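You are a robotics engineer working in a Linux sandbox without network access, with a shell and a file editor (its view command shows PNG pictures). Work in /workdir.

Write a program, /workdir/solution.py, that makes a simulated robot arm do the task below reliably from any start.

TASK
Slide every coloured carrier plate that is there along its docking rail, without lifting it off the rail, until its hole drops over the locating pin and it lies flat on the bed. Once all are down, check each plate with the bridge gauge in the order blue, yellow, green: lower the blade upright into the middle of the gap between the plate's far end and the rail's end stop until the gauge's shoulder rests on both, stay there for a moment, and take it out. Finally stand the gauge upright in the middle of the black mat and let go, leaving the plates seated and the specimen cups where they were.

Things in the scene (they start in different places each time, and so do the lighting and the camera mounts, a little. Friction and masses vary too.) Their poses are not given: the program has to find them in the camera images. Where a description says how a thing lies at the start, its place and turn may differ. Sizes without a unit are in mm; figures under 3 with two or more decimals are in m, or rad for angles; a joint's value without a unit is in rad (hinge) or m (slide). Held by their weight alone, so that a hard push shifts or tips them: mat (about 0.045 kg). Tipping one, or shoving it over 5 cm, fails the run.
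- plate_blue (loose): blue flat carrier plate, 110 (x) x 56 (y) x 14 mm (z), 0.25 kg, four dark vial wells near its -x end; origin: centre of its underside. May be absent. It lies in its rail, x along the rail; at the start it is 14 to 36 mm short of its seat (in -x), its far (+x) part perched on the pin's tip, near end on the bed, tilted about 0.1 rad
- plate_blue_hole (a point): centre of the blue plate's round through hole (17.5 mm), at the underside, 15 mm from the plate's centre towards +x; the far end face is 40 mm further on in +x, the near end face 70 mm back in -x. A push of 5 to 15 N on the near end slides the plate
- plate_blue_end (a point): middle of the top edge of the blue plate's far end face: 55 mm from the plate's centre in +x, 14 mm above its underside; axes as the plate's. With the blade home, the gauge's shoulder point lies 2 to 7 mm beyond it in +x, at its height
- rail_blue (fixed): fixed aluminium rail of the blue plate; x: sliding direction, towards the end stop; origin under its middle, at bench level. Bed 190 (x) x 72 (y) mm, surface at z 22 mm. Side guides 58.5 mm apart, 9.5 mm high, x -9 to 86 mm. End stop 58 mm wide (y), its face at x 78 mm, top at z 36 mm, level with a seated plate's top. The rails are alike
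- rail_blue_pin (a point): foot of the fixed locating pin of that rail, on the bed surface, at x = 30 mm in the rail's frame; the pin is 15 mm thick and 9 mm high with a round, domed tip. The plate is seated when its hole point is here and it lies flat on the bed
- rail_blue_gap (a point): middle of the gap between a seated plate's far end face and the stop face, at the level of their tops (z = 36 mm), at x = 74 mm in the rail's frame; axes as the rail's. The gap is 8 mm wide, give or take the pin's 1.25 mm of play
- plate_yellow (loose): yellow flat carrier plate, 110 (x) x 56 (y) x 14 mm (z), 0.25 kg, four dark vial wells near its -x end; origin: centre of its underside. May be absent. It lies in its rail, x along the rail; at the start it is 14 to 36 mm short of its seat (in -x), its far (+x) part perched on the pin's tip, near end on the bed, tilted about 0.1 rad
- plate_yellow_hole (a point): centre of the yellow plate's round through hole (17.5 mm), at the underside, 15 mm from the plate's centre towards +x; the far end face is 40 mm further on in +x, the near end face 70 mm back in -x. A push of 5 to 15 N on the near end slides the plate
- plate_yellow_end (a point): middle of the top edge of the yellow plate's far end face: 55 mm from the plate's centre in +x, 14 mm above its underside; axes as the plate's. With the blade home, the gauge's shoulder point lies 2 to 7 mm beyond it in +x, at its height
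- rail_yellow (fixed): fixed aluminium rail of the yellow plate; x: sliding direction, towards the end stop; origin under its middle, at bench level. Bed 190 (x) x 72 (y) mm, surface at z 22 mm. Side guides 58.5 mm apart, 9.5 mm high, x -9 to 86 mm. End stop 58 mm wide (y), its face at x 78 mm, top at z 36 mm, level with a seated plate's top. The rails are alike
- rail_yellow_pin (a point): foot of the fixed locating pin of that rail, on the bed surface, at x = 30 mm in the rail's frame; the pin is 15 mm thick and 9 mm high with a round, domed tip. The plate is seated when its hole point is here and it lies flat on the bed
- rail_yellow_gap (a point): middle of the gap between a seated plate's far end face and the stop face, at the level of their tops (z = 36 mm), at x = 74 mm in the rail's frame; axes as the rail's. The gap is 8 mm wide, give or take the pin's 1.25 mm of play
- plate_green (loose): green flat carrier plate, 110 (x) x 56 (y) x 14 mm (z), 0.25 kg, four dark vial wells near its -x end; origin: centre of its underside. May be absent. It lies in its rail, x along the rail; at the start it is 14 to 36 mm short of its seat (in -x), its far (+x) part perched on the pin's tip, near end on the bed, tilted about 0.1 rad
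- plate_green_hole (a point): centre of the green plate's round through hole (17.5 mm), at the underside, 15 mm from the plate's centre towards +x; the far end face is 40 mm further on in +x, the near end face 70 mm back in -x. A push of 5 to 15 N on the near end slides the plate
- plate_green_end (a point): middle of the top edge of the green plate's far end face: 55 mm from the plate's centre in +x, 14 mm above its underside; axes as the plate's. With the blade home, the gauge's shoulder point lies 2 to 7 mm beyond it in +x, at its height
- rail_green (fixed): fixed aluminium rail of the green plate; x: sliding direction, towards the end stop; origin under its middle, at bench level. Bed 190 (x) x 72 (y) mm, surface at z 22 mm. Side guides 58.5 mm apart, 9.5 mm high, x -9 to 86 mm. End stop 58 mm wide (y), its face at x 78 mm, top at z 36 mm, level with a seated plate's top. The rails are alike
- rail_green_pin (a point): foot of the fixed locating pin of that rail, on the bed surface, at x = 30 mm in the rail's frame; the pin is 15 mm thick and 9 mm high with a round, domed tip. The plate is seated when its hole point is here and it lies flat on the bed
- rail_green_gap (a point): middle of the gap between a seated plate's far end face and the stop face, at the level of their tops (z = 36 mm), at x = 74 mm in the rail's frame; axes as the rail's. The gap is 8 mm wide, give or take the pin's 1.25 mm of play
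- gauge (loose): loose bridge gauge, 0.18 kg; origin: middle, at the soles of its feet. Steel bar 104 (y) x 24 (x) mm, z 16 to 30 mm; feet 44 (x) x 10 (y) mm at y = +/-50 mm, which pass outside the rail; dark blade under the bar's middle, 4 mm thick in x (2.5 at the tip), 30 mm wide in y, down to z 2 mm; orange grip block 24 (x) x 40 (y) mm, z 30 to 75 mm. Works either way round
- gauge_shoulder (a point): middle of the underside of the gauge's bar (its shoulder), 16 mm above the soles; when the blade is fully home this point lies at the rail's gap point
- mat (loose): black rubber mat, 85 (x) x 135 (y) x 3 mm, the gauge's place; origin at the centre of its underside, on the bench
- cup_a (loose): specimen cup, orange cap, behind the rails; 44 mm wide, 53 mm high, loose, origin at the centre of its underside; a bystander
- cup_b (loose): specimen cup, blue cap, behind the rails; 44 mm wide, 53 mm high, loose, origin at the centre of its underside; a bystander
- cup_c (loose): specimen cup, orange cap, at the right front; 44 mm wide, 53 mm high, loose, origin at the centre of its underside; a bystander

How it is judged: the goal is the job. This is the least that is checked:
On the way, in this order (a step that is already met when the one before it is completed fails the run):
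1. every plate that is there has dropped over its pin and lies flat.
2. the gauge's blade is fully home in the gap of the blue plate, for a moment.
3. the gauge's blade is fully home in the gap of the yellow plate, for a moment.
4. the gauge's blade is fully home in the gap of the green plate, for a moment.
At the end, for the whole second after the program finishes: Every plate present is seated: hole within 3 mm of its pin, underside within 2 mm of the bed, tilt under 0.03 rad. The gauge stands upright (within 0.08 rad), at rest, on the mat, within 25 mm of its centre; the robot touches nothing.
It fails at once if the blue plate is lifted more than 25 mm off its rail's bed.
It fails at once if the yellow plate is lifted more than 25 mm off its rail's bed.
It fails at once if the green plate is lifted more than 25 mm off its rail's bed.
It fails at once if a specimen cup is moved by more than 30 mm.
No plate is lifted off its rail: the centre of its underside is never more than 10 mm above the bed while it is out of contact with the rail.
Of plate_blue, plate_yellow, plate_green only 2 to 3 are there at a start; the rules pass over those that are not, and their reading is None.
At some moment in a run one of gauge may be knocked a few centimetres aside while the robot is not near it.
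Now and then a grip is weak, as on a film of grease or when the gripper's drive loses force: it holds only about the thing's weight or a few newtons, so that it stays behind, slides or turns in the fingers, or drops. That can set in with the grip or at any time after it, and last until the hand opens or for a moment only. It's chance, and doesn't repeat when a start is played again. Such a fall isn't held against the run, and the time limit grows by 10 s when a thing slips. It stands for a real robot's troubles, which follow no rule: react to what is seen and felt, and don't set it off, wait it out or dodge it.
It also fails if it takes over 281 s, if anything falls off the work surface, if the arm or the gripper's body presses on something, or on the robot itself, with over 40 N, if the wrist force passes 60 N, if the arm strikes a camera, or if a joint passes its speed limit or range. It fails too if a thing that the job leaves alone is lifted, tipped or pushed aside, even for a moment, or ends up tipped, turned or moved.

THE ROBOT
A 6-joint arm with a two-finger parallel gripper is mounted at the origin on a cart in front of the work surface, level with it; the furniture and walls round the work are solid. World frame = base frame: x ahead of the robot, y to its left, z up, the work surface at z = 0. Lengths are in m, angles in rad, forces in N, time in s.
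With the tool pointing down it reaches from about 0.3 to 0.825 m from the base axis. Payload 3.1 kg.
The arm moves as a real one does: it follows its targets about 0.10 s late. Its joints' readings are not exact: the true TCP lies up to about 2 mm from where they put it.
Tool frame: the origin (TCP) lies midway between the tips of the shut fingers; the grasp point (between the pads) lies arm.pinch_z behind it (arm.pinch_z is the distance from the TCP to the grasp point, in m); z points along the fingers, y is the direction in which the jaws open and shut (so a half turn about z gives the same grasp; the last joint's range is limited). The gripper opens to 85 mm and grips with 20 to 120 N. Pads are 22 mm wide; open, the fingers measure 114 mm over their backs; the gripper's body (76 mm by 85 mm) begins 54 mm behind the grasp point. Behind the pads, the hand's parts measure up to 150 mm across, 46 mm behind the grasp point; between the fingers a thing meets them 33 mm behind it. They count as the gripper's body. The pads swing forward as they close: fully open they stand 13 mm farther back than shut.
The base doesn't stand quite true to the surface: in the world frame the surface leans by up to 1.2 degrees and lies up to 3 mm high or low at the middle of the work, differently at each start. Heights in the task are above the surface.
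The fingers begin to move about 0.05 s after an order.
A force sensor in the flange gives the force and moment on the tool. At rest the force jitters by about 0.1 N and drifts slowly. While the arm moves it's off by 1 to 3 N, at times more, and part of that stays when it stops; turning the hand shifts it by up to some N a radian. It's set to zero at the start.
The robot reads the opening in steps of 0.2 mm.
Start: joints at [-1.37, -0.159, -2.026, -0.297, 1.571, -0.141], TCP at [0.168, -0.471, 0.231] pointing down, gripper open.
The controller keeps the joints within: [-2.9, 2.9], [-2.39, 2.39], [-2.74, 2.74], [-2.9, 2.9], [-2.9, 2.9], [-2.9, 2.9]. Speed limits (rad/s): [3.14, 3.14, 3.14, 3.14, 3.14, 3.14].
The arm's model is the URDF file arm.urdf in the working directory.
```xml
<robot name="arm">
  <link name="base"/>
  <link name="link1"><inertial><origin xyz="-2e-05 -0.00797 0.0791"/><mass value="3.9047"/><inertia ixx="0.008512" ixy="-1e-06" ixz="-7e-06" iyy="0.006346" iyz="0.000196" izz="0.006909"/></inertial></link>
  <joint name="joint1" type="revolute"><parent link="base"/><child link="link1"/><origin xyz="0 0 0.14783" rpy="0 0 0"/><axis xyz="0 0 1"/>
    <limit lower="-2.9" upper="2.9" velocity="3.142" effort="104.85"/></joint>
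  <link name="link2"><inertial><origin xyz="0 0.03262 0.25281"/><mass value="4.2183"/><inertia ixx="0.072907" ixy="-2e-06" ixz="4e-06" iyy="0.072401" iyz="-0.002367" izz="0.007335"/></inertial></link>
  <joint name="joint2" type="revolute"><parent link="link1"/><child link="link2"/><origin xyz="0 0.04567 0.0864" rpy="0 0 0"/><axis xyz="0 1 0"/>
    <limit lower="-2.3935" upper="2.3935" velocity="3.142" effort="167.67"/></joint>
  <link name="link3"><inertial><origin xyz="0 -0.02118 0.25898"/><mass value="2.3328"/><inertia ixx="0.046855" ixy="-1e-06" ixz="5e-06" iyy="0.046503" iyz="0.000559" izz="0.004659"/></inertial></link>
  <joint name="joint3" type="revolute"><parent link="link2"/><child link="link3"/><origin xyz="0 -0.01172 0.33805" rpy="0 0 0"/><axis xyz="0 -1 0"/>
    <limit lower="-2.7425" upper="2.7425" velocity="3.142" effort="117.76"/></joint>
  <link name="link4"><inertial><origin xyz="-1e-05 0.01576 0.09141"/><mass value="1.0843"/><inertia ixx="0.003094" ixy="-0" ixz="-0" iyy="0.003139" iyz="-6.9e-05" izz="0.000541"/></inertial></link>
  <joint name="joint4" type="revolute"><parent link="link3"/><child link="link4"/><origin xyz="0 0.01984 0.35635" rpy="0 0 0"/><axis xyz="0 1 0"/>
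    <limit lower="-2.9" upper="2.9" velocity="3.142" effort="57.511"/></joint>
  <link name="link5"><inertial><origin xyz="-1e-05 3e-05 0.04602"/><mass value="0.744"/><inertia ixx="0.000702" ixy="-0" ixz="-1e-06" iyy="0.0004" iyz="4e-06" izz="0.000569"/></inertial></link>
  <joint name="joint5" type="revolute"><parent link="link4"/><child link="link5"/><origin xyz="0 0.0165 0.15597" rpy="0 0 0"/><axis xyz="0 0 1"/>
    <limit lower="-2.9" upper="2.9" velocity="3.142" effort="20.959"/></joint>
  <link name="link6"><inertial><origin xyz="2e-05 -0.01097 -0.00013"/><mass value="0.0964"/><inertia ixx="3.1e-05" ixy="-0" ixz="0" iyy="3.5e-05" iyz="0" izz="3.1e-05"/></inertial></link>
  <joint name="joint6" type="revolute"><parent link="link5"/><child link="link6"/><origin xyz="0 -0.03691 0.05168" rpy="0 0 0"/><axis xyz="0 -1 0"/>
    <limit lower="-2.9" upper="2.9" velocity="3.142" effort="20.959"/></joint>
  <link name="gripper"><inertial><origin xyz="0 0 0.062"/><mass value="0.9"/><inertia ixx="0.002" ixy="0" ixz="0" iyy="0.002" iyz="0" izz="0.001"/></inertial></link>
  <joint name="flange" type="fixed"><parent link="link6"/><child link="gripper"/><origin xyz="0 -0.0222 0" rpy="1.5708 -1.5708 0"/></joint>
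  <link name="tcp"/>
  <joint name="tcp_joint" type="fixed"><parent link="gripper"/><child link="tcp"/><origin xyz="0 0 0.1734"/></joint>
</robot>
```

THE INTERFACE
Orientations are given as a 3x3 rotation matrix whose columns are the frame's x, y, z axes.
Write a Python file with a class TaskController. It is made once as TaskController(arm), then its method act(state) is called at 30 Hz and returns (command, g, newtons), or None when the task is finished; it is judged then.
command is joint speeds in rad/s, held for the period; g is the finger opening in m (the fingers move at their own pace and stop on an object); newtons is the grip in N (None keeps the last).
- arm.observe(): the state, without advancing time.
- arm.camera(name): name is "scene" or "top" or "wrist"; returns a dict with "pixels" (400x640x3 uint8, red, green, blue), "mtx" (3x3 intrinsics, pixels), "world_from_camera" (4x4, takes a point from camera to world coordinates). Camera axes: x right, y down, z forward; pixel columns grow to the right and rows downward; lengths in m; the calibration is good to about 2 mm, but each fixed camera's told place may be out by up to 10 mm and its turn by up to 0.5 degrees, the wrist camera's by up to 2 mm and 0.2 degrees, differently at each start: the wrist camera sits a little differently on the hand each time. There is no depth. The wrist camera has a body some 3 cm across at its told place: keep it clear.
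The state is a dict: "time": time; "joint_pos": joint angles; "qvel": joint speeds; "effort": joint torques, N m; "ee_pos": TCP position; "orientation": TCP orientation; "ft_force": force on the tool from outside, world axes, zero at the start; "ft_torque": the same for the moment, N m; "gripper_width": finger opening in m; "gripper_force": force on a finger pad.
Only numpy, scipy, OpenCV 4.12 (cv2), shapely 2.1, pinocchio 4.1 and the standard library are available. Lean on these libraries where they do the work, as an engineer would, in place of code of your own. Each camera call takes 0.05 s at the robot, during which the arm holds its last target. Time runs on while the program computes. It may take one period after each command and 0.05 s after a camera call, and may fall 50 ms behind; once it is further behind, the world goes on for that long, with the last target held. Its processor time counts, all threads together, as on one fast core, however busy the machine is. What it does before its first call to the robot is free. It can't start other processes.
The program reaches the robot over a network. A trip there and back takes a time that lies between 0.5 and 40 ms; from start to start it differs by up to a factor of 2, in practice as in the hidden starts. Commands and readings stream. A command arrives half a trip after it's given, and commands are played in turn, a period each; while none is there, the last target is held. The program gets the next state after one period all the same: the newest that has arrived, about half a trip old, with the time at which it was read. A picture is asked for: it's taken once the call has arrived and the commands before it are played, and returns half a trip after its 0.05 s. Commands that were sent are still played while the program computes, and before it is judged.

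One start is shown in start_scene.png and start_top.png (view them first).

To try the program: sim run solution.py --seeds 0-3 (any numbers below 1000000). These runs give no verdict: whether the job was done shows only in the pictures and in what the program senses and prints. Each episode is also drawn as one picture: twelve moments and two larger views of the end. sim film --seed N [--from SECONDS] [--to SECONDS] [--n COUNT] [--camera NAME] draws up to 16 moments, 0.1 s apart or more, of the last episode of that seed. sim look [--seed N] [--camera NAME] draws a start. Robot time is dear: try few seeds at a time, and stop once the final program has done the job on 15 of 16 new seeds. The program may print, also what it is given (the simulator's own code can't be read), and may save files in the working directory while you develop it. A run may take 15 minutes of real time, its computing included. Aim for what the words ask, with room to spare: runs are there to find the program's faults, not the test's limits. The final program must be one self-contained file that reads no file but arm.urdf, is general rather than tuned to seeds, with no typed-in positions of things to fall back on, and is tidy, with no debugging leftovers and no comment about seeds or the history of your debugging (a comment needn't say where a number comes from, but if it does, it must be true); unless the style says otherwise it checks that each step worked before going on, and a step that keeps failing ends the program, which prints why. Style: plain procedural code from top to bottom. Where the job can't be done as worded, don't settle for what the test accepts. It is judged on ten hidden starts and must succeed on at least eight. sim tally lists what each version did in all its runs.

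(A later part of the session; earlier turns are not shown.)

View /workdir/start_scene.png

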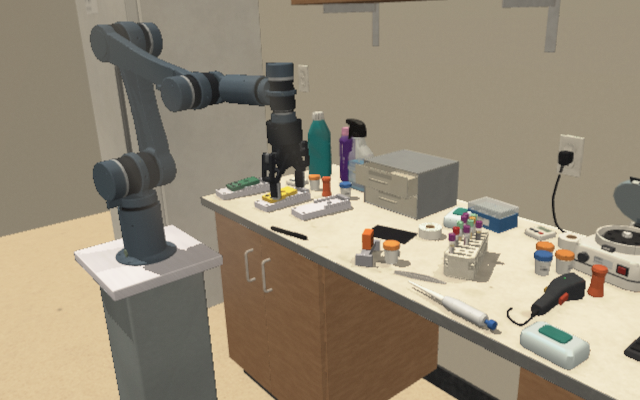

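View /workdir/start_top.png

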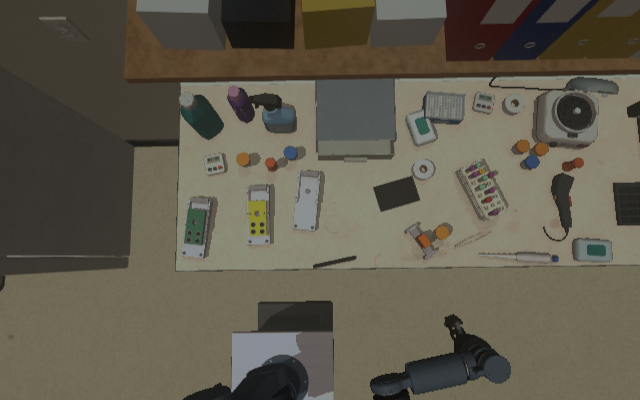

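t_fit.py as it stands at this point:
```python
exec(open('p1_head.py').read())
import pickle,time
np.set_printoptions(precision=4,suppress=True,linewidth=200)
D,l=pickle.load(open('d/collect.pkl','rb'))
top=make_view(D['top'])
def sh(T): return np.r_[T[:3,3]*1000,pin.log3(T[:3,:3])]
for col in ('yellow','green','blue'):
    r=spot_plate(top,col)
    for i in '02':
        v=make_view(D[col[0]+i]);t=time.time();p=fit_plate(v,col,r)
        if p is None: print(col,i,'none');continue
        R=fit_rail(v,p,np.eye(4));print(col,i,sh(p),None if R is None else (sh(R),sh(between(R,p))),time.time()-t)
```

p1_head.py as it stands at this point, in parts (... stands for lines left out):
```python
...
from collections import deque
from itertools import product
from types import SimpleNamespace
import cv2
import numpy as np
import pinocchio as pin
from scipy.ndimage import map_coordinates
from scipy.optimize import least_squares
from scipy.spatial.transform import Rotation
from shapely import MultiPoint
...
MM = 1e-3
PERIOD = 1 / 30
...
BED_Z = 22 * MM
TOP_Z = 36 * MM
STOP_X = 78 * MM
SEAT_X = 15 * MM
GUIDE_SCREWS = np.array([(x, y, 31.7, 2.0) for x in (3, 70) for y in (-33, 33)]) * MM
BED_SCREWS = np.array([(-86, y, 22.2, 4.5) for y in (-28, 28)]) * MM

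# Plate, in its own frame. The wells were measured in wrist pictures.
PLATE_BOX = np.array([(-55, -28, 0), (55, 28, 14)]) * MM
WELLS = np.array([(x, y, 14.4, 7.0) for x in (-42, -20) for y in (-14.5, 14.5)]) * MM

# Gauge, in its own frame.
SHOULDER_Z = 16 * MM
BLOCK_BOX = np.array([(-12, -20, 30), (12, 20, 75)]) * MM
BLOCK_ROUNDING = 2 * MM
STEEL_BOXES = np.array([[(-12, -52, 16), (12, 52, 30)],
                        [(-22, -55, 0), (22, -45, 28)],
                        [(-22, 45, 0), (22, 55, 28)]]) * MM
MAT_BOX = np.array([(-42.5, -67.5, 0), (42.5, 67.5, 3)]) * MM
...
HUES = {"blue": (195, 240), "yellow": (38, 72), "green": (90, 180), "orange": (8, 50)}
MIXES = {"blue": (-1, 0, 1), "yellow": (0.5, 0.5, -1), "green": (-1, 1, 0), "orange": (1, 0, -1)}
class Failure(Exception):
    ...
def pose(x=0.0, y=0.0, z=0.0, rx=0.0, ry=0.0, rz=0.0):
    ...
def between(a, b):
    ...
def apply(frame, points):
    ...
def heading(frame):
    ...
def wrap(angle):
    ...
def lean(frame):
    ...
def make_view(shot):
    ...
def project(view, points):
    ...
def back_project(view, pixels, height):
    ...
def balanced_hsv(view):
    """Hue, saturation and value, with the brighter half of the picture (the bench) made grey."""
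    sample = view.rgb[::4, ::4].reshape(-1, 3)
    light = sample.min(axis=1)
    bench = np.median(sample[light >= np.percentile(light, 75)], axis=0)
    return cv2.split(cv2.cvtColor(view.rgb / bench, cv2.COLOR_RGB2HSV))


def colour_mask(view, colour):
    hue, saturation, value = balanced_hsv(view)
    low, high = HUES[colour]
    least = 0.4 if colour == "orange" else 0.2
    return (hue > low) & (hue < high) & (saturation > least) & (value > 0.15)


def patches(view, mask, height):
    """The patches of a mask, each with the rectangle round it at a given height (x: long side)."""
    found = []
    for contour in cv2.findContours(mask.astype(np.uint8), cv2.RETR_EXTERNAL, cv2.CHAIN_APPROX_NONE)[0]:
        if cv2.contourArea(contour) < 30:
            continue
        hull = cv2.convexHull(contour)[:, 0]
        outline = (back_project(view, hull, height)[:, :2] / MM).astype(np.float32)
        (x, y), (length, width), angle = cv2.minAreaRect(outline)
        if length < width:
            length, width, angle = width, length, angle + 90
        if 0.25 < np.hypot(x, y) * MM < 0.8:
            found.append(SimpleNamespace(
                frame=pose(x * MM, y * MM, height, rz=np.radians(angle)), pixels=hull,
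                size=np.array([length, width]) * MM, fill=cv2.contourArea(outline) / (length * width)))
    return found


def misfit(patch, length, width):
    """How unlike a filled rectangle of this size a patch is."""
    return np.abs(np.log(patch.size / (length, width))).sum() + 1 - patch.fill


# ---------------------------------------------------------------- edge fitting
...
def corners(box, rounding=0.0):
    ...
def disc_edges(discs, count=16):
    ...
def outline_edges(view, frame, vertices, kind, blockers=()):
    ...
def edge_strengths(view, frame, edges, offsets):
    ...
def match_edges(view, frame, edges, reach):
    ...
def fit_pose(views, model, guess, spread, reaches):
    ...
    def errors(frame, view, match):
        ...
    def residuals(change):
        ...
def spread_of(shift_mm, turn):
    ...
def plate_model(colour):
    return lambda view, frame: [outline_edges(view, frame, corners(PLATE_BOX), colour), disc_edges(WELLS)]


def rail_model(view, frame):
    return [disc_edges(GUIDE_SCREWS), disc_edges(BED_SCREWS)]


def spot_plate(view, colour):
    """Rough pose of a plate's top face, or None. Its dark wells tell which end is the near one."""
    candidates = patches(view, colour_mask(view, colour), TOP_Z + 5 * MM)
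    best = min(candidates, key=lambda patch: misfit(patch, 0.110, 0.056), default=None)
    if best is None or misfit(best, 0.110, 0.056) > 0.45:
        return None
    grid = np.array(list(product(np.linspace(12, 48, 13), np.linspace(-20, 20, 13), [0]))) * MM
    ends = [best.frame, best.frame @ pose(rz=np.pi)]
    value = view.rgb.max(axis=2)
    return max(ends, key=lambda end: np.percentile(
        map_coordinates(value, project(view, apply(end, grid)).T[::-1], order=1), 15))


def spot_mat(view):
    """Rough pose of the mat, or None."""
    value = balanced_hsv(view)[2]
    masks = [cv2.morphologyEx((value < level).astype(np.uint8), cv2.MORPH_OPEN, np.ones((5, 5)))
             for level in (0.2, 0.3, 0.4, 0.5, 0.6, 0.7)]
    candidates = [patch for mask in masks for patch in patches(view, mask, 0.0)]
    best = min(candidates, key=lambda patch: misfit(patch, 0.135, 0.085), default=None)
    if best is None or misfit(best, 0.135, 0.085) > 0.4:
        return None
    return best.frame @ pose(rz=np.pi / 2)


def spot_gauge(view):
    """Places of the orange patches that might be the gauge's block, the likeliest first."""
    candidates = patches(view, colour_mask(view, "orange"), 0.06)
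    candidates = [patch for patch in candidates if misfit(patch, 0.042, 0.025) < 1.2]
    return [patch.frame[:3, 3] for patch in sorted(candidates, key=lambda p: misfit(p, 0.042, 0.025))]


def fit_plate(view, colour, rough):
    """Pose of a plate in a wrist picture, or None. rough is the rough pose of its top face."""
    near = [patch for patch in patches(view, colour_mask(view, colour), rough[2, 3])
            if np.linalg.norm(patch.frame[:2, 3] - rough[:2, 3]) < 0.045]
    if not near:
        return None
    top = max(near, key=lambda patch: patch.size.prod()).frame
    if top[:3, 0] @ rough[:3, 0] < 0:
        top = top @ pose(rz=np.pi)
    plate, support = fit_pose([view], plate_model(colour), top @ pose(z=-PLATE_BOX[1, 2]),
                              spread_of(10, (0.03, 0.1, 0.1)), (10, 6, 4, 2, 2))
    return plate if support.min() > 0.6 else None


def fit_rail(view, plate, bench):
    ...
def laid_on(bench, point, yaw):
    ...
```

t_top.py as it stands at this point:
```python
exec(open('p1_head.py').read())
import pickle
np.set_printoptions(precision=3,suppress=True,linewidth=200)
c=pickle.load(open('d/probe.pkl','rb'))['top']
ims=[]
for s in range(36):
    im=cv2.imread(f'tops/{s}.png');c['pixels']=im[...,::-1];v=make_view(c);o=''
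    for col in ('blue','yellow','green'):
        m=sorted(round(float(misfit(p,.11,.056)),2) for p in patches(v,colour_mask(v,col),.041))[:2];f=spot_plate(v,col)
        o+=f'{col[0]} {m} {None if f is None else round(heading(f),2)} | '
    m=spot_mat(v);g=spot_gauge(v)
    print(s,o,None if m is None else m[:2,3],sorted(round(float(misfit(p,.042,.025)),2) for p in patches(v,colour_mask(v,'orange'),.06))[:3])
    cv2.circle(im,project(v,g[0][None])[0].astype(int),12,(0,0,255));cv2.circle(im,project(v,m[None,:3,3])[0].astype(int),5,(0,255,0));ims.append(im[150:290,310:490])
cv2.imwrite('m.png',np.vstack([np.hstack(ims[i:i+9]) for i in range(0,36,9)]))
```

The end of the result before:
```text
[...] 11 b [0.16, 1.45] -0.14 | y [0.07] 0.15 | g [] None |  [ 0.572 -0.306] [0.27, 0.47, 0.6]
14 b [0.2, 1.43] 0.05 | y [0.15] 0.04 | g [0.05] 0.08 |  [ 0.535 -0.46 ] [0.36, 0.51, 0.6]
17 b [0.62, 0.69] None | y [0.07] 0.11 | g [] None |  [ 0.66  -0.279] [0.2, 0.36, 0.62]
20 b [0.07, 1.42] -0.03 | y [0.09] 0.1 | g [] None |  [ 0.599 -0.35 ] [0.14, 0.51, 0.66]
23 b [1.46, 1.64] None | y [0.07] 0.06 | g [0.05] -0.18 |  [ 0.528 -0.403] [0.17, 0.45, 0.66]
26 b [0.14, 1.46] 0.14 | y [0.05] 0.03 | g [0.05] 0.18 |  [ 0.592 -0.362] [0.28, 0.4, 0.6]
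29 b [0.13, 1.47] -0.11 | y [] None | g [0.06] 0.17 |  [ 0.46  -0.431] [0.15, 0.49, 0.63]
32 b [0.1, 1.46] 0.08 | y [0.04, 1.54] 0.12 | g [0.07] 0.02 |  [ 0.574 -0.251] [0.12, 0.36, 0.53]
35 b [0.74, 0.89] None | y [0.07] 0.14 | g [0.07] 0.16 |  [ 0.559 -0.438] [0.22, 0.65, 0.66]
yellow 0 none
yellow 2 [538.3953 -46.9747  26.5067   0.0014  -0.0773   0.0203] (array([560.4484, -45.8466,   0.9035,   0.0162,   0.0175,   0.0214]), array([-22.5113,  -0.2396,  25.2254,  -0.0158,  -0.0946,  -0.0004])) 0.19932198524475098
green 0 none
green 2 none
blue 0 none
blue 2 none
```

```bash
cd /workdir; python - <<'E'
s=open('p1_head.py').read()
a=s.index("def colour_mask");b=s.index("def patches")
s=s[:a]+s[b:]
s=s.replace('''def misfit(''','''def colour_patches(view, colour, height):
    """Patches of a colour, cut out at several saturations so that some cut suits the lighting."""
    hue, saturation, value = balanced_hsv(view)
    low, high = HUES[colour]
    mask = (hue > low) & (hue < high) & (value > 0.15)
    levels = (0.4, 0.55) if colour == "orange" else (0.2, 0.3, 0.45)
    return [patch for level in levels for patch in patches(view, mask & (saturation > level), height)]


def misfit(''')
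s=s.replace('patches(view, colour_mask(view, colour), ','colour_patches(view, colour, ').replace('patches(view, colour_mask(view, "orange"), ','colour_patches(view, "orange", ')
s=s.replace("top = max(near, key=lambda patch: patch.size.prod()).frame","top = min(near, key=lambda patch: misfit(patch, 0.110, 0.056)).frame")
open('p1_head.py','w').write(s)
E
sed -i 's/patches(v,colour_mask(v,col),/colour_patches(v,col,/; s/patches(v,colour_mask(v,.orange.),/colour_patches(v,"orange",/; s/\[:2\];f/[:1];f/' t_top.py; python t_top.py | cut -c1-110
cat > viz.py <<'E'
def overlay(v,items,crop=None,k=4):
    im=cv2.resize(v.rgb[...,::-1].astype(np.uint8),None,fx=k,fy=k,interpolation=cv2.INTER_CUBIC);al=[]
    for model,T in items:
        for e in model(v,T):
            P=project(v,apply(T,e[0]));al.append(P)
            for p in P: cv2.circle(im,((p+.5)*k-.5).round().astype(int),2,(0,0,255),-1)
    c=np.vstack(al);c=(c.min(0)+c.max(0))/2
    return cv2.getRectSubPix(im,crop or (1000,600),tuple((c*k).astype(float)))
def sh(T): return np.r_[T[:3,3]*1000,pin.log3(T[:3,:3])]
def mont(ims,n,name='m.png'):
    ims=ims+[ims[0]*0]*(-len(ims)%n)
    cv2.imwrite(name,np.vstack([np.hstack(ims[i:i+n]) for i in range(0,len(ims),n)]))
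np.set_printoptions(precision=4,suppress=True,linewidth=200)
E
cat > t_fit.py <<'E'
exec(open('p1_head.py').read());exec(open('viz.py').read())
import pickle,time
D,l=pickle.load(open('d/collect.pkl','rb'))
top=make_view(D['top']);ims=[]
fp=fit_pose
def fit_pose(views,model,*a):
    T,s=fp(views,model,*a);print('   sup',s,sh(a[0]),sh(T));ims.append(overlay(views[0],[(model,T)]));return T,s
for col in ('yellow','green','blue'):
    r=spot_plate(top,col)
    for i in '2':
        v=make_view(D[col[0]+i]);t=time.time();p=fit_plate(v,col,r)
        if p is None: print(col,i,'none');continue
        R=fit_rail(v,p,np.eye(4));print(col,i,sh(p),None if R is None else (sh(R),sh(between(R,p))),time.time()-t)
mont(ims,2)
E
python t_fit.py
```

View /workdir/m.png

```text
0 b [0.08] 0.13 | y [0.02] 0.0 | g [0.04] 0.14 |  [ 0.478 -0.26 ] [0.24, 0.28, 0.33]
1 b [0.08] -0.02 | y [0.1] 0.04 | g [] None |  [ 0.621 -0.394] [0.17, 0.26, 0.41]
2 b [0.06] 0.06 | y [0.04] -0.06 | g [0.07] 0.02 |  [ 0.601 -0.378] [0.11, 0.24, 0.32]
3 b [0.05] -0.13 | y [0.03] 0.11 | g [] None |  [ 0.602 -0.396] [0.28, 0.31, 0.49]
4 b [0.06] 0.08 | y [0.05] 0.18 | g [0.1] -0.0 |  [ 0.584 -0.373] [0.27, 0.29, 0.42]
5 b [0.03] -0.15 | y [0.05] -0.14 | g [0.1] -0.0 |  [ 0.54  -0.383] [0.21, 0.24, 0.3]
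6 b [0.03] 0.15 | y [0.04] 0.01 | g [0.05] -0.18 |  [ 0.635 -0.259] [0.24, 0.37, 0.4]
7 b [1.05] None | y [0.04] 0.13 | g [0.06] -0.08 |  [ 0.569 -0.425] [0.21, 0.24, 0.41]
8 b [0.04] 0.18 | y [0.06] -0.12 | g [0.06] -0.09 |  [ 0.583 -0.373] [0.23, 0.25, 0.33]
9 b [0.05] 0.07 | y [0.03] -0.17 | g [0.05] -0.18 |  [ 0.459 -0.44 ] [0.26, 0.27, 0.31]
10 b [0.05] 0.03 | y [] None | g [0.06] 0.08 |  [ 0.472 -0.405] [0.19, 0.36, 0.39]
11 b [0.06] -0.12 | y [0.04] 0.15 | g [] None |  [ 0.572 -0.306] [0.23, 0.27, 0.31]
12 b [0.06] -0.06 | y [0.06] 0.11 | g [0.06] -0.17 |  [ 0.503 -0.279] [0.26, 0.28, 0.36]
13 b [0.05] -0.11 | y [0.03] 0.16 | g [] None |  [ 0.574 -0.289] [0.23, 0.35, 0.4]
14 b [0.07] 0.08 | y [0.03] 0.03 | g [0.05] 0.07 |  [ 0.535 -0.46 ] [0.32, 0.36, 0.49]
15 b [0.04] 0.06 | y [0.05] -0.0 | g [] None |  [ 0.623 -0.313] [0.16, 0.36, 0.46]
16 b [0.05] 0.07 | y [0.04] -0.16 | g [0.07] -0.13 |  [ 0.607 -0.367] [0.23, 0.23, 0.29]
17 b [0.03] -0.08 | y [0.04] 0.11 | g [] None |  [ 0.66  -0.279] [0.2, 0.26, 0.36]
18 b [0.89] None | y [0.09] 0.01 | g [0.07] 0.15 |  [ 0.59  -0.294] [0.15, 0.25, 0.26]
19 b [0.23] 3.14 | y [0.07] -0.03 | g [0.13] -0.01 |  [ 0.541 -0.343] [0.16, 0.29, 0.36]
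20 b [0.07] -0.03 | y [0.04] 0.09 | g [] None |  [ 0.599 -0.35 ] [0.14, 0.31, 0.44]
21 b [0.07] 0.07 | y [] None | g [0.07] 0.15 |  [ 0.499 -0.317] [0.19, 0.26, 0.61]
22 b [0.04] 0.01 | y [0.04] -0.17 | g [0.07] 0.04 |  [ 0.522 -0.468] [0.27, 0.3, 0.35]
23 b [1.46] None | y [0.06] 0.06 | g [0.05] -0.18 |  [ 0.528 -0.403] [0.17, 0.22, 0.38]
24 b [0.02] 0.01 | y [0.04] 0.08 | g [0.05] 0.18 |  [ 0.542 -0.498] [0.25, 0.26, 0.28]
25 b [0.04] -0.19 | y [] None | g [0.05] -0.08 |  [ 0.614 -0.28 ] [0.2, 0.34, 0.39]
26 b [0.05] 0.13 | y [0.05] 0.03 | g [0.05] 0.18 |  [ 0.592 -0.362] [0.27, 0.28, 0.32]
27 b [0.05] 0.15 | y [0.05] -0.09 | g [0.04] 0.14 |  [ 0.592 -0.333] [0.1, 0.23, 0.44]
28 b [1.45] None | y [0.04] 0.04 | g [0.05] 0.14 |  [ 0.526 -0.279] [0.28, 0.3, 0.38]
29 b [0.07] -0.12 | y [] None | g [0.06] 0.17 |  [ 0.46  -0.431] [0.15, 0.17, 0.27]
30 b [0.05] 0.08 | y [0.07] -0.04 | g [0.05] 0.12 |  [ 0.535 -0.365] [0.13, 0.28, 0.28]
31 b [0.06] 0.07 | y [0.04] 0.16 | g [0.07] 0.08 |  [ 0.639 -0.313] [0.16, 0.21, 0.38]
32 b [0.07] 0.09 | y [0.04] 0.12 | g [0.07] 0.02 |  [ 0.574 -0.251] [0.12, 0.19, 0.36]
33 b [0.04] 0.02 | y [0.04] -0.09 | g [] None |  [ 0.571 -0.383] [0.14, 0.25, 0.41]
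34 b [0.05] -0.0 | y [] None | g [0.07] 0.15 |  [ 0.561 -0.362] [0.17, 0.38, 0.57]
35 b [0.74] None | y [0.04] 0.13 | g [0.07] 0.16 |  [ 0.559 -0.438] [0.22, 0.43, 0.65]
   sup [0.972  0.6719] [539.7903 -46.7906  27.       0.       0.       0.0154] [538.3354 -46.9935  26.5059  -0.0037  -0.0786   0.0204]
   sup [0.7344 0.625 ] [560.5003 -46.537    0.1903   0.       0.       0.0206] [560.5098 -45.8019   1.1114   0.0178   0.0162   0.0216]
yellow 2 [538.3354 -46.9935  26.5059  -0.0037  -0.0786   0.0204] (array([560.5098, -45.8019,   1.1114,   0.0178,   0.0162,   0.0216]), array([-22.5986,  -0.2583,  25.0447,  -0.0225,  -0.0946,  -0.0006])) 0.37247586250305176
   sup [1.     0.5625] [506.6361  82.522   27.       0.       0.       0.1286] [505.6873  82.7769  27.9833   0.0178  -0.0735   0.1307]
green 2 none
   sup [0.9906 0.5469] [444.8817 218.6544  27.       0.       0.       0.1054] [445.0147 219.0245  29.2401   0.0165  -0.0653   0.1102]
blue 2 none
```

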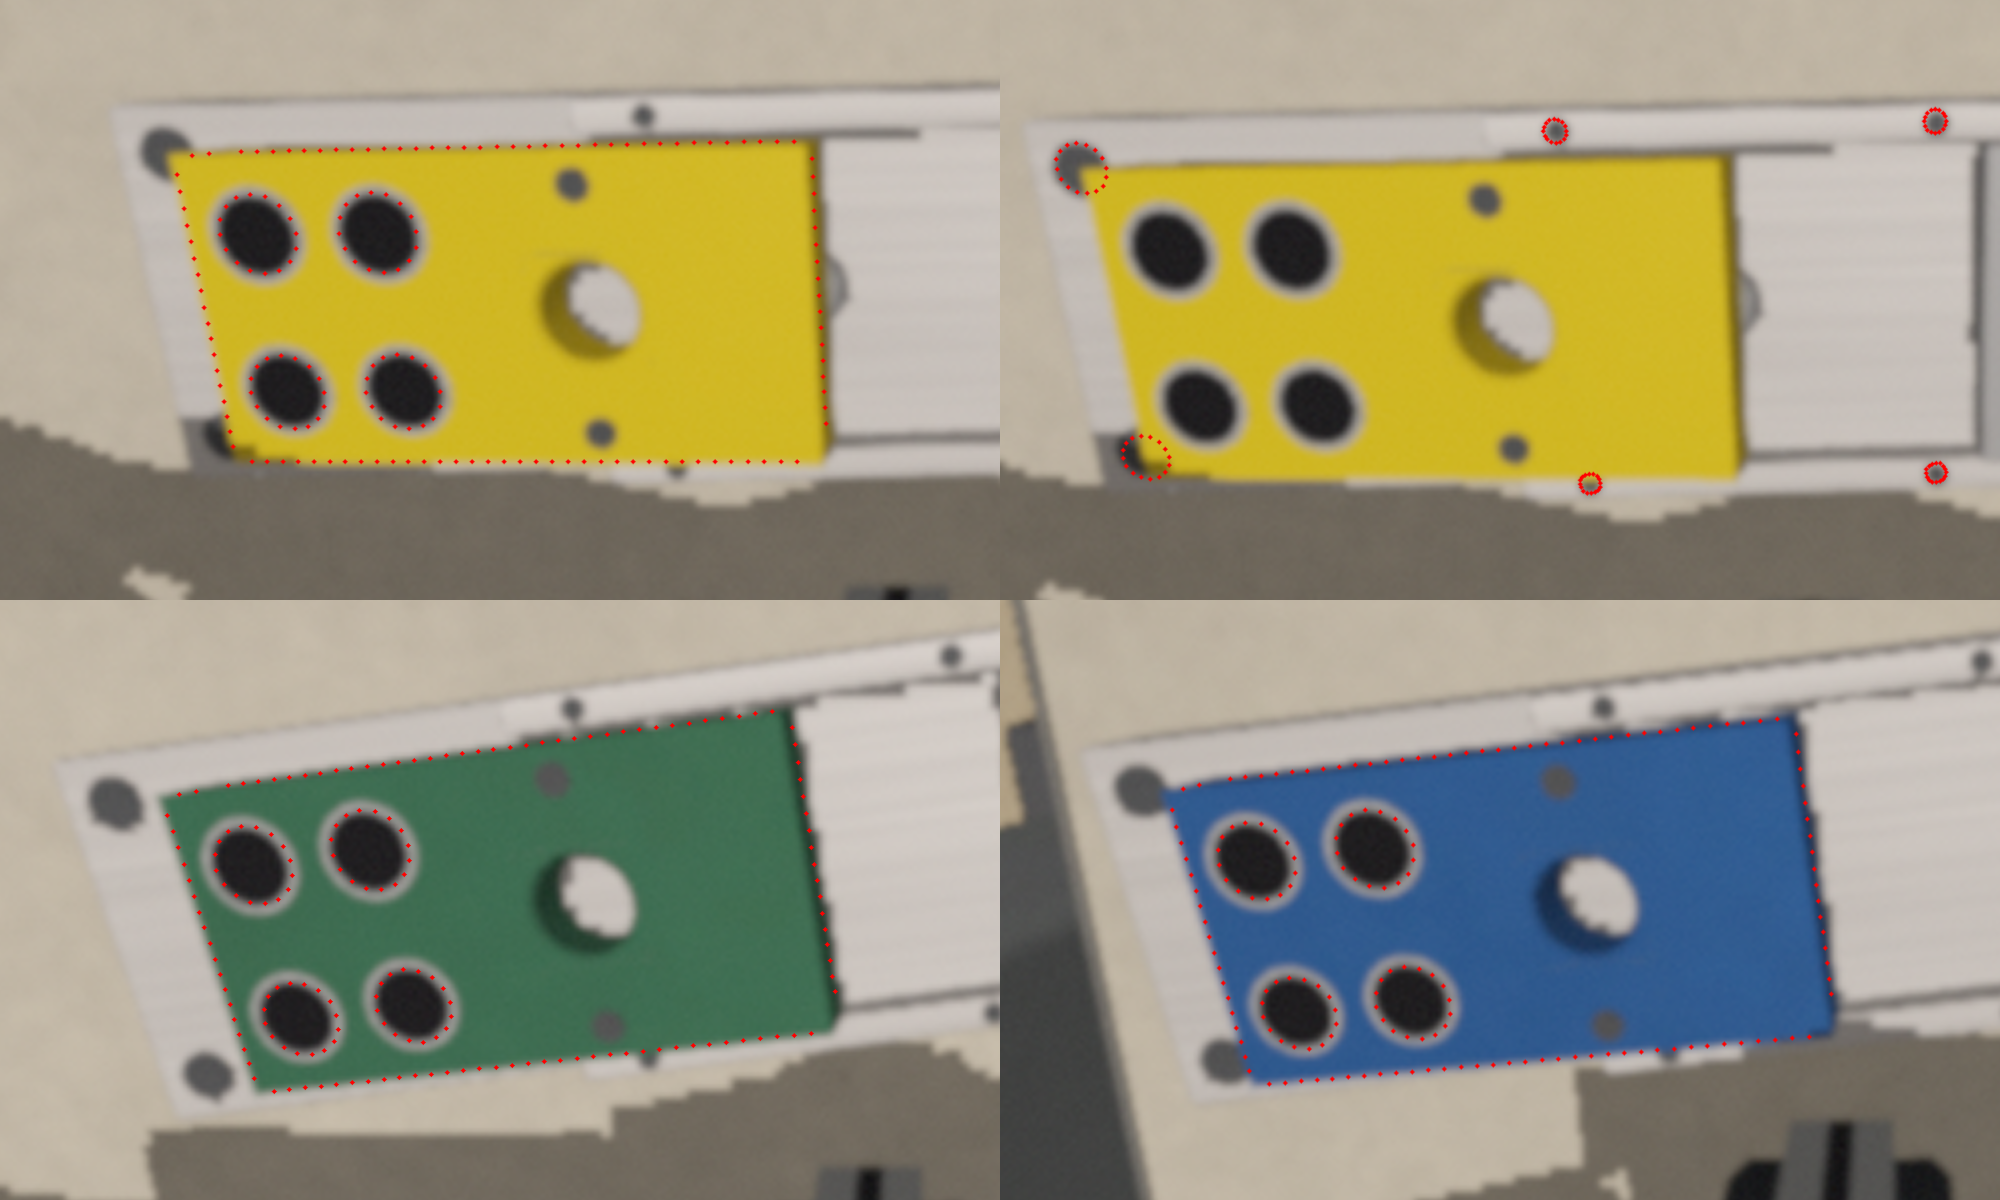

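```bash
cd /workdir; python - <<'E'
s=open('p1_head.py').read()
a=s.index("def spot_plate");b=s.index("def spot_mat")
s=s[:a]+'''def spot_plate(view, colour):
    """Rough pose of a plate's top face, or None. It is told by its size and its four dark wells."""
    value = view.rgb.max(axis=2)
    wells = WELLS[:, :3] * (1, 1, 0)

    def darkness(top):
        well, plain = (map_coordinates(value, project(view, apply(top, spots)).T[::-1], order=1)
                       for spots in (wells, wells * (-1, 1, 0)))
        return 1 - well.max() / np.median(plain)

    tops = [patch.frame @ pose(rz=turn) for patch in colour_patches(view, colour, TOP_Z + 5 * MM)
            if misfit(patch, 0.110, 0.056) < 0.3 for turn in (0, np.pi)]
    best = max(tops, key=darkness, default=None)
    return best if best is not None and darkness(best) > 0.25 else None


'''+s[b:]
s=s.replace("for y in (-14.5, 14.5)","for y in (-14, 14)")
open('p1_head.py','w').write(s)
E
sed -i 's/    return best if best is not None and darkness/    if best is not None: print("dk",round(darkness(best),2),end=" ")\n&/' p1_head.py; python t_top.py | cut -c1-110; sed -i '/print("dk"/d' p1_head.py
cat > p2_motion.py <<'E'


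# ---------------------------------------------------------------- moving the arm

MODEL = pin.buildModelFromUrdf("arm.urdf")
DATA = MODEL.createData()
TCP = MODEL.getFrameId("tcp")
DOWN = pose(rx=np.pi)           # the tool pointing down, its x along the x of a level frame
LAG_PERIODS = 4                 # from a command to the reading that shows it


def tool_pose(joints):
    pin.framesForwardKinematics(MODEL, DATA, joints)
    return DATA.oMf[TCP].homogeneous.copy()


def joints_for(target, joints):
    """Inverse kinematics, from nearby joint angles."""
    for _ in range(20):
        now = tool_pose(joints)
        error = np.r_[target[:3, 3] - now[:3, 3], pin.log3(target[:3, :3] @ now[:3, :3].T)]
        if np.abs(error).max() < 1e-6 and (np.abs(joints) < MODEL.upperPositionLimit - 0.02).all():
            return joints
        jacobian = pin.computeFrameJacobian(MODEL, DATA, joints, TCP, pin.LOCAL_WORLD_ALIGNED)
        joints = joints + np.linalg.solve(jacobian, error)
    raise Failure(f"the arm cannot reach {target[:3, 3].round(3)}")


def planned(robot):
    return tool_pose(robot.goals[-1])


def measured(robot):
    return tool_pose(robot.state["joint_pos"])


def tick(robot, goal=None, trim=True):
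    """One period. At low speed the error that joint friction leaves is trimmed out."""
    goal = robot.goals[-1] if goal is None else goal
    speeds = (goal - robot.goals[-1]) / PERIOD
    if trim and np.abs(goal - robot.goals[0]).max() < 0.03:
        speeds = speeds + 3.0 * np.clip(robot.goals[0] - robot.state["joint_pos"], -0.01, 0.01)
    robot.goals.append(goal)
    yield speeds, robot.opening, robot.newtons


def wait(robot, seconds, trim=True):
    """Stand still; returns the mean force over the second half of the time."""
    forces = []
    for _ in range(round(seconds / PERIOD)):
        yield from tick(robot, trim=trim)
        forces.append(robot.state["ft_force"])
    return np.mean(forces[len(forces) // 2:], axis=0)


def move(robot, target, speed=0.25):
    """Straight line to a tool pose. The hand turns the way that keeps the last joint in range."""
    def swing(frame):
        bearing = np.arctan2(frame[1, 3], frame[0, 3])
        return bearing + wrap(heading(frame) - bearing)

    start = planned(robot)
    shift, turn = target[:3, 3] - start[:3, 3], swing(target) - swing(start)
    tilt = pin.log3(between(pose(rz=turn) @ start, target)[:3, :3])
    distance, angle = np.linalg.norm(shift), abs(turn) + np.linalg.norm(tilt)
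    count = int(max(distance / speed, 2.2 * np.sqrt(distance), angle, np.sqrt(angle), 0.2) / PERIOD)
    for s in np.linspace(0, 1, count + 1)[1:]:
        s = s ** 3 * (10 - 15 * s + 6 * s * s)
        frame = pose(rz=s * turn) @ start @ pose(0, 0, 0, *(s * tilt))
        frame[:3, 3] = start[:3, 3] + s * shift
        yield from tick(robot, joints_for(frame, robot.goals[-1]))


def shifted(frame, shift):
    return pose(*shift) @ frame


def travel(robot, target, height):
    """To a tool pose, with the level part of the way at no less than a given height."""
    start = planned(robot)
    for frame in (start, target):
        if frame is target or frame[2, 3] < height - 2 * MM:
            yield from move(robot, shifted(frame, (0, 0, max(height - frame[2, 3], 0))))
    if target[2, 3] < height:
        yield from move(robot, target)


def feel(robot, direction, distance, limit, speed=0.012):
    """Creep along a direction until the force against it has risen by limit. True if it has."""
    rest = yield from wait(robot, 0.4)
    start = planned(robot)
    for gone in np.arange(0, distance, speed * PERIOD) + speed * PERIOD:
        yield from tick(robot, joints_for(shifted(start, gone * direction), robot.goals[-1]))
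        force = robot.state["ft_force"] - rest
        if -force @ direction > limit or np.linalg.norm(force) > 2 * limit + 5:
            return True
    return False


def set_fingers(robot, opening):
    """Order an opening and wait until the fingers have stopped."""
    robot.opening = opening
    yield from wait(robot, 0.2, trim=False)
    for _ in range(20):
        before = robot.state["gripper_width"]
        yield from wait(robot, 0.13, trim=False)
        if abs(robot.state["gripper_width"] - before) < 0.3 * MM:
            break


def look(robot, settle=0.5):
    yield from wait(robot, settle)
    return make_view(robot.arm.camera("wrist"))


def camera_over(robot, frame, height, turn):
    """Tool pose, turned about a level frame's z, that has the wrist camera above that frame's origin."""
    x, y, _ = robot.camera_mount[:3, 3]
    return frame @ pose(z=height, rz=turn) @ DOWN @ pose(-x, -y)
E
cat > p9_tail.py <<'E'


class TaskController:
    def __init__(self, arm):
        self.robot = SimpleNamespace(arm=arm, state=None, opening=0.0, newtons=60.0)
        self.commands = run(self.robot)

    def act(self, state):
        self.robot.state = state
        return next(self.commands, None)
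E
cat > x1.py <<'E'

import pickle
exec(open('viz.py').read())
def run(robot):
    robot.D={};L=[]
    try:
        for c in exp(robot):
            L.append((robot.state,robot.goals[-1],robot.tag));yield c
    finally:
        pickle.dump((robot.D,L),open('d/x1.pkl','wb'))
def exp(r):
    r.tag=''
    r.goals=deque([r.state['joint_pos']]*LAG_PERIODS,maxlen=LAG_PERIODS)
    top=make_view(r.arm.camera('top'))
    r.camera_mount=between(measured(r),r.arm.camera('wrist')['world_from_camera'])
    def snap(k):
        v=yield from look(r);v.tool=measured(r);r.D[k]=v;print(k,sh(between(planned(r),measured(r))));return v
    yield from move(r,pose(.42,-.3,.2,rz=-.6)@DOWN)
    for col in ('yellow','blue'):
        ro=spot_plate(top,col)
        yield from travel(r,camera_over(r,ro@pose(x=.015),.06,-np.pi/2),.1)
        v=yield from snap(col+'0')
        p=fit_plate(v,col,ro);R=fit_rail(v,p,np.eye(4));rel=between(R,p);print(sh(R),sh(rel))
        near=apply(rel,(-.055,0,.014))[0]
        yield from travel(r,R@pose(near-.017,0,BED_Z+.007)@DOWN,.08)
        r.tag='touch'
        t=yield from feel(r,-R[:3,2],.014,5,.008);print(t,sh(between(R,measured(r))))
        r.tag='up'
        yield from move(r,shifted(measured(r),.004*R[:3,2]))
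        r.tag='push'
        t=yield from feel(r,R[:3,0],.006+(-.04-near)+.004,18);print(t,sh(between(R,measured(r))))
        r.tag='back'
        yield from move(r,shifted(planned(r),-.006*R[:3,0]))
        r.tag=''
        for i,(x,y,h,t) in enumerate([(.015,0,.09,-np.pi/2),(.074,0,.09,-np.pi/2),(-.04,0,.07,-np.pi/2),(.02,-.03,.13,-np.pi/2),(.03,0,.08,np.pi/2)][:5 if col=='yellow' else 3]):
            yield from travel(r,camera_over(r,R@pose(x,y),h,t),.07)
            v=yield from snap(col+str(i+1))
    G=pose(.546,-.334,0,rz=-.55)
    r.opening=.045
    for i,(x,y,h,t) in enumerate([(0,0,.12,-np.pi/2),(.05,0,.11,-np.pi/2),(0,-.074,.11,-np.pi/2),(-.06,0,.11,0)]):
        yield from travel(r,camera_over(r,G@pose(x,y),h,t),.12)
        v=yield from snap('g%d'%i)
    ps=[p for p in colour_patches(r.D['g0'],'orange',.075) if np.linalg.norm(p.frame[:2,3]-G[:2,3])<.03]
    G=ps[0].frame@pose(z=-.075,rz=np.pi/2)
    if np.cos(heading(G)+.55)<0:G=G@pose(rz=np.pi)
    print(sh(G),ps[0].size)
    yield from travel(r,G@pose(z=.05,rz=-np.pi/2)@DOWN,.11)
    yield from snap('h0');r.tag='close'
    yield from set_fingers(r,0.);print(r.state)
    yield from snap('h1');r.tag='lift'
    yield from move(r,shifted(planned(r),(0,0,.085)))
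    yield from snap('h2');r.tag=''
    yield from move(r,R@pose(.074,0,.135,rz=-np.pi/2)@DOWN)
    yield from snap('h3')
    yield from move(r,R@pose(.074,0,.094,rz=-np.pi/2)@DOWN)
    yield from snap('h4');r.tag='insert'
    t=yield from feel(r,-R[:3,2],.03,6,.01);print(t,sh(between(R,measured(r))))
    r.tag='home'
    yield from wait(r,.5,False)
    v=make_view(r.arm.camera('wrist'));v.tool=measured(r);r.D['h5']=v
E
cat p1_head.py p2_motion.py x1.py p9_tail.py > exp.py; sim run exp.py --seeds 0
```

```text
dk 0.73 dk 0.83 dk 0.6 0 b [0.08] 0.13 | y [0.02] 0.0 | g [0.04] 0.13 |  [ 0.478 -0.26 ] [0.24, 0.28, 0.33]
dk 0.79 dk 0.89 1 b [0.08] -0.02 | y [0.1] 0.04 | g [] None |  [ 0.621 -0.394] [0.17, 0.26, 0.41]
dk 0.69 dk 0.85 dk 0.53 2 b [0.06] 0.06 | y [0.04] -0.05 | g [0.07] -0.0 |  [ 0.601 -0.378] [0.11, 0.24, 0.32]
dk 0.57 dk 0.72 3 b [0.05] -0.14 | y [0.03] 0.11 | g [] None |  [ 0.602 -0.396] [0.28, 0.31, 0.49]
dk 0.76 dk 0.78 dk 0.66 4 b [0.06] 0.08 | y [0.05] 0.17 | g [0.1] -0.0 |  [ 0.584 -0.373] [0.27, 0.29, 0.42]
dk 0.63 dk 0.7 dk 0.67 5 b [0.03] -0.15 | y [0.05] -0.15 | g [0.1] -0.0 |  [ 0.54  -0.383] [0.21, 0.24, 0.3]
dk 0.52 dk 0.65 dk 0.53 6 b [0.03] 0.15 | y [0.04] 0.01 | g [0.05] -0.18 |  [ 0.635 -0.259] [0.24, 0.37, 0.4]
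dk 0.77 dk 0.54 7 b [1.05] None | y [0.04] 0.13 | g [0.06] -0.08 |  [ 0.569 -0.425] [0.21, 0.24, 0.41]
dk 0.6 dk 0.7 dk 0.53 8 b [0.04] 0.18 | y [0.06] -0.12 | g [0.06] -0.09 |  [ 0.583 -0.373] [0.23, 0.25, 0.33]
dk 0.71 dk 0.79 dk 0.68 9 b [0.05] 0.07 | y [0.03] -0.17 | g [0.05] -0.18 |  [ 0.459 -0.44 ] [0.26, 0.27, 0.31
dk 0.54 dk 0.48 10 b [0.05] 0.02 | y [] None | g [0.06] 0.04 |  [ 0.472 -0.405] [0.19, 0.36, 0.39]
dk 0.79 dk 0.88 11 b [0.06] -0.14 | y [0.04] 0.15 | g [] None |  [ 0.572 -0.306] [0.23, 0.27, 0.31]
dk 0.71 dk 0.75 dk 0.59 12 b [0.06] -0.06 | y [0.06] 0.12 | g [0.06] -0.17 |  [ 0.503 -0.279] [0.26, 0.28, 0.3
dk 0.54 dk 0.64 13 b [0.05] -0.11 | y [0.03] 0.16 | g [] None |  [ 0.574 -0.289] [0.23, 0.35, 0.4]
dk 0.63 dk 0.83 dk 0.44 14 b [0.07] 0.05 | y [0.03] 0.03 | g [0.05] 0.07 |  [ 0.535 -0.46 ] [0.32, 0.36, 0.49]
dk 0.52 dk 0.58 15 b [0.04] 0.03 | y [0.05] -0.0 | g [] None |  [ 0.623 -0.313] [0.16, 0.36, 0.46]
dk 0.76 dk 0.79 dk 0.65 16 b [0.05] 0.02 | y [0.04] -0.16 | g [0.07] -0.13 |  [ 0.607 -0.367] [0.23, 0.23, 0.2
dk 0.46 dk 0.68 17 b [0.03] -0.08 | y [0.04] 0.11 | g [] None |  [ 0.66  -0.279] [0.2, 0.26, 0.36]
dk 0.79 dk 0.6 18 b [0.89] None | y [0.09] 0.01 | g [0.07] 0.15 |  [ 0.59  -0.294] [0.15, 0.25, 0.26]
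dk 0.44 dk 0.66 dk 0.45 19 b [0.23] 3.14 | y [0.07] -0.04 | g [0.13] -0.01 |  [ 0.541 -0.343] [0.16, 0.29, 0.3
dk 0.75 dk 0.86 20 b [0.07] -0.03 | y [0.04] 0.09 | g [] None |  [ 0.599 -0.35 ] [0.14, 0.31, 0.44]
dk 0.54 dk 0.47 21 b [0.07] 0.03 | y [] None | g [0.07] 0.15 |  [ 0.499 -0.317] [0.19, 0.26, 0.61]
dk 0.62 dk 0.72 dk 0.56 22 b [0.04] -0.02 | y [0.04] -0.18 | g [0.07] -0.0 |  [ 0.522 -0.468] [0.27, 0.3, 0.35
dk 0.86 dk 0.7 23 b [1.46] None | y [0.06] 0.05 | g [0.05] -0.18 |  [ 0.528 -0.403] [0.17, 0.22, 0.38]
dk 0.74 dk 0.58 dk 0.62 24 b [0.02] 0.01 | y [0.04] 0.08 | g [0.05] 0.18 |  [ 0.542 -0.498] [0.25, 0.26, 0.28]
dk 0.54 dk 0.49 25 b [0.04] -0.19 | y [] None | g [0.05] -0.08 |  [ 0.614 -0.28 ] [0.2, 0.34, 0.39]
dk 0.5 dk 0.66 dk 0.39 26 b [0.05] 0.13 | y [0.05] 0.03 | g [0.05] 0.16 |  [ 0.592 -0.362] [0.27, 0.28, 0.32]
dk 0.75 dk 0.83 dk 0.76 27 b [0.05] 0.14 | y [0.05] -0.09 | g [0.04] 0.12 |  [ 0.592 -0.333] [0.1, 0.23, 0.44]
dk 0.8 dk 0.67 28 b [1.45] None | y [0.04] 0.05 | g [0.05] 0.15 |  [ 0.526 -0.279] [0.28, 0.3, 0.38]
dk 0.77 dk 0.59 29 b [0.07] -0.12 | y [] None | g [0.06] 0.17 |  [ 0.46  -0.431] [0.15, 0.17, 0.27]
dk 0.64 dk 0.76 dk 0.56 30 b [0.05] 0.09 | y [0.07] -0.04 | g [0.05] 0.12 |  [ 0.535 -0.365] [0.13, 0.28, 0.28
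dk 0.65 dk 0.73 dk 0.6 31 b [0.06] 0.07 | y [0.04] 0.17 | g [0.07] 0.08 |  [ 0.639 -0.313] [0.16, 0.21, 0.38]
dk 0.78 dk 0.76 dk 0.67 32 b [0.07] 0.09 | y [0.04] 0.12 | g [0.07] 0.05 |  [ 0.574 -0.251] [0.12, 0.19, 0.36]
dk 0.82 dk 0.85 33 b [0.04] 0.03 | y [0.04] -0.1 | g [] None |  [ 0.571 -0.383] [0.14, 0.25, 0.41]
dk 0.48 dk 0.44 34 b [0.05] -0.01 | y [] None | g [0.07] 0.15 |  [ 0.561 -0.362] [0.17, 0.38, 0.57]
dk 0.61 dk 0.39 35 b [0.74] None | y [0.04] 0.12 | g [0.07] 0.16 |  [ 0.559 -0.438] [0.22, 0.43, 0.65]
seed 0: ran (60.37 s, 0.35 s of it while the program computed)
  peaks (forces smoothed over 0.04 s; joint_speed as a share of its limit): {'wrist_N': 32.0, 'joint_speed': 0.73}
  printed:
    yellow0 [ 0.2997 -2.5617 -1.3098  0.0051  0.0002  0.0019]
    [559.223  -44.6881   1.0614   0.0004   0.0111   0.0166] [-21.424   -0.778   27.2679   0.0011  -0.1051  -0.0028]
    True [-94.2609   0.7077  22.8824  -3.1411  -0.0007  -0.0016]
    False [-49.0696  -1.0547  26.6699   3.1341   0.001   -0.0034]
    yellow1 [-0.5486  0.1287  0.8237 -0.002   0.0006  0.0002]
    yellow2 [-0.0287 -0.1144  0.2369 -0.0007  0.0009 -0.0001]
    yellow3 [ 0.8787  0.517  -0.2     0.0012 -0.0004  0.0009]
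    yellow4 [-0.203  -0.2332  0.7798 -0.0025  0.0012 -0.0016]
    yellow5 [-0.8313  0.1972 -0.0167 -0.0006 -0.0005  0.0006]
    blue0 [-0.1446  0.3093  1.248  -0.0027  0.0012  0.0006]
    [462.0368 222.878    4.2494  -0.0018   0.0073   0.1088] [-18.2944  -0.4138  26.1353   0.0092  -0.0855   0.0039]
    True [-91.002    0.8409  23.0796  -3.1406  -0.0008  -0.0017]
    False [-48.8679   1.4325  26.8138  -3.1396  -0.0023   0.0006]
    blue1 [-0.6922  0.4026  0.5984 -0.0014  0.0008  0.0007]
    blue2 [-0.6172  0.2235  0.2218  0.0001  0.0024 -0.0026]
    blue3 [ 0.9094  0.194  -0.1837  0.0016  0.0006  0.0022]
    g0 [-6.5113  0.2465  0.5619 -0.0012 -0.0023 -0.0104]
    g1 [ 1.3608  0.3748  1.0226 -0.0011  0.0013  0.0018]
    g2 [-1.1112  0.7803  2.0013 -0.0028  0.0005 -0.0028]
    g3 [-0.6178  0.073   1.4198  0.0009 -0.002  -0.0008]
    [ 540.3798 -331.3378    0.        0.       -0.       -0.512 ] [0.0389 0.0238]
    h0 [-0.9227  0.3994  0.3305 -0.0001  0.0005 -0.    ]
    {'time': 49.9167, 'joint_pos': array([-0.6606,  0.5099, -1.8264, -0.7663,  1.5705,  1.4208]), 'qvel': array([-0.0055,  0.0006,  0.0002,  0.0032, -0.0034, -0.05  ]), 'effort': array([ -5.0214, -16.304 ,   7.578 ,  -6.0841,  -1.1037,  -0.9332]), 'ee_pos': array([ 0.5403, -0.331 ,  0.05  ]), 'orientation': array([[-0.4887, -0.8724,  0.0004],
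           [-0.8724,  0.4887, -0.0006],
           [ 0.0004, -0.0006, -1.    ]]), 'ft_force': array([ 5.2997, -2.1495,  2.4051]), 'ft_torque': array([ 0.0753, -0.1616, -0.0234]), 'gripper_force': 62.55016565322876, 'gripper_width': 0.022935}
    h1 [ 0.3639  0.1715  0.0798  0.0007  0.0008 -0.0009]
    h2 [ 0.4087 -1.0623 -3.3607  0.0039  0.0001  0.0018]
    h3 [ 1.0422 -0.6233  1.0674 -0.0021  0.0016  0.0017]
    h4 [-0.1095  0.565   1.1419 -0.0009 -0.0004  0.0001]
    True [75.1562 -0.1367 72.521  -2.2171  2.2208 -0.0023]
seed 0 drawn, picture: /workdir/pics/film_3_0.png
1 run
```

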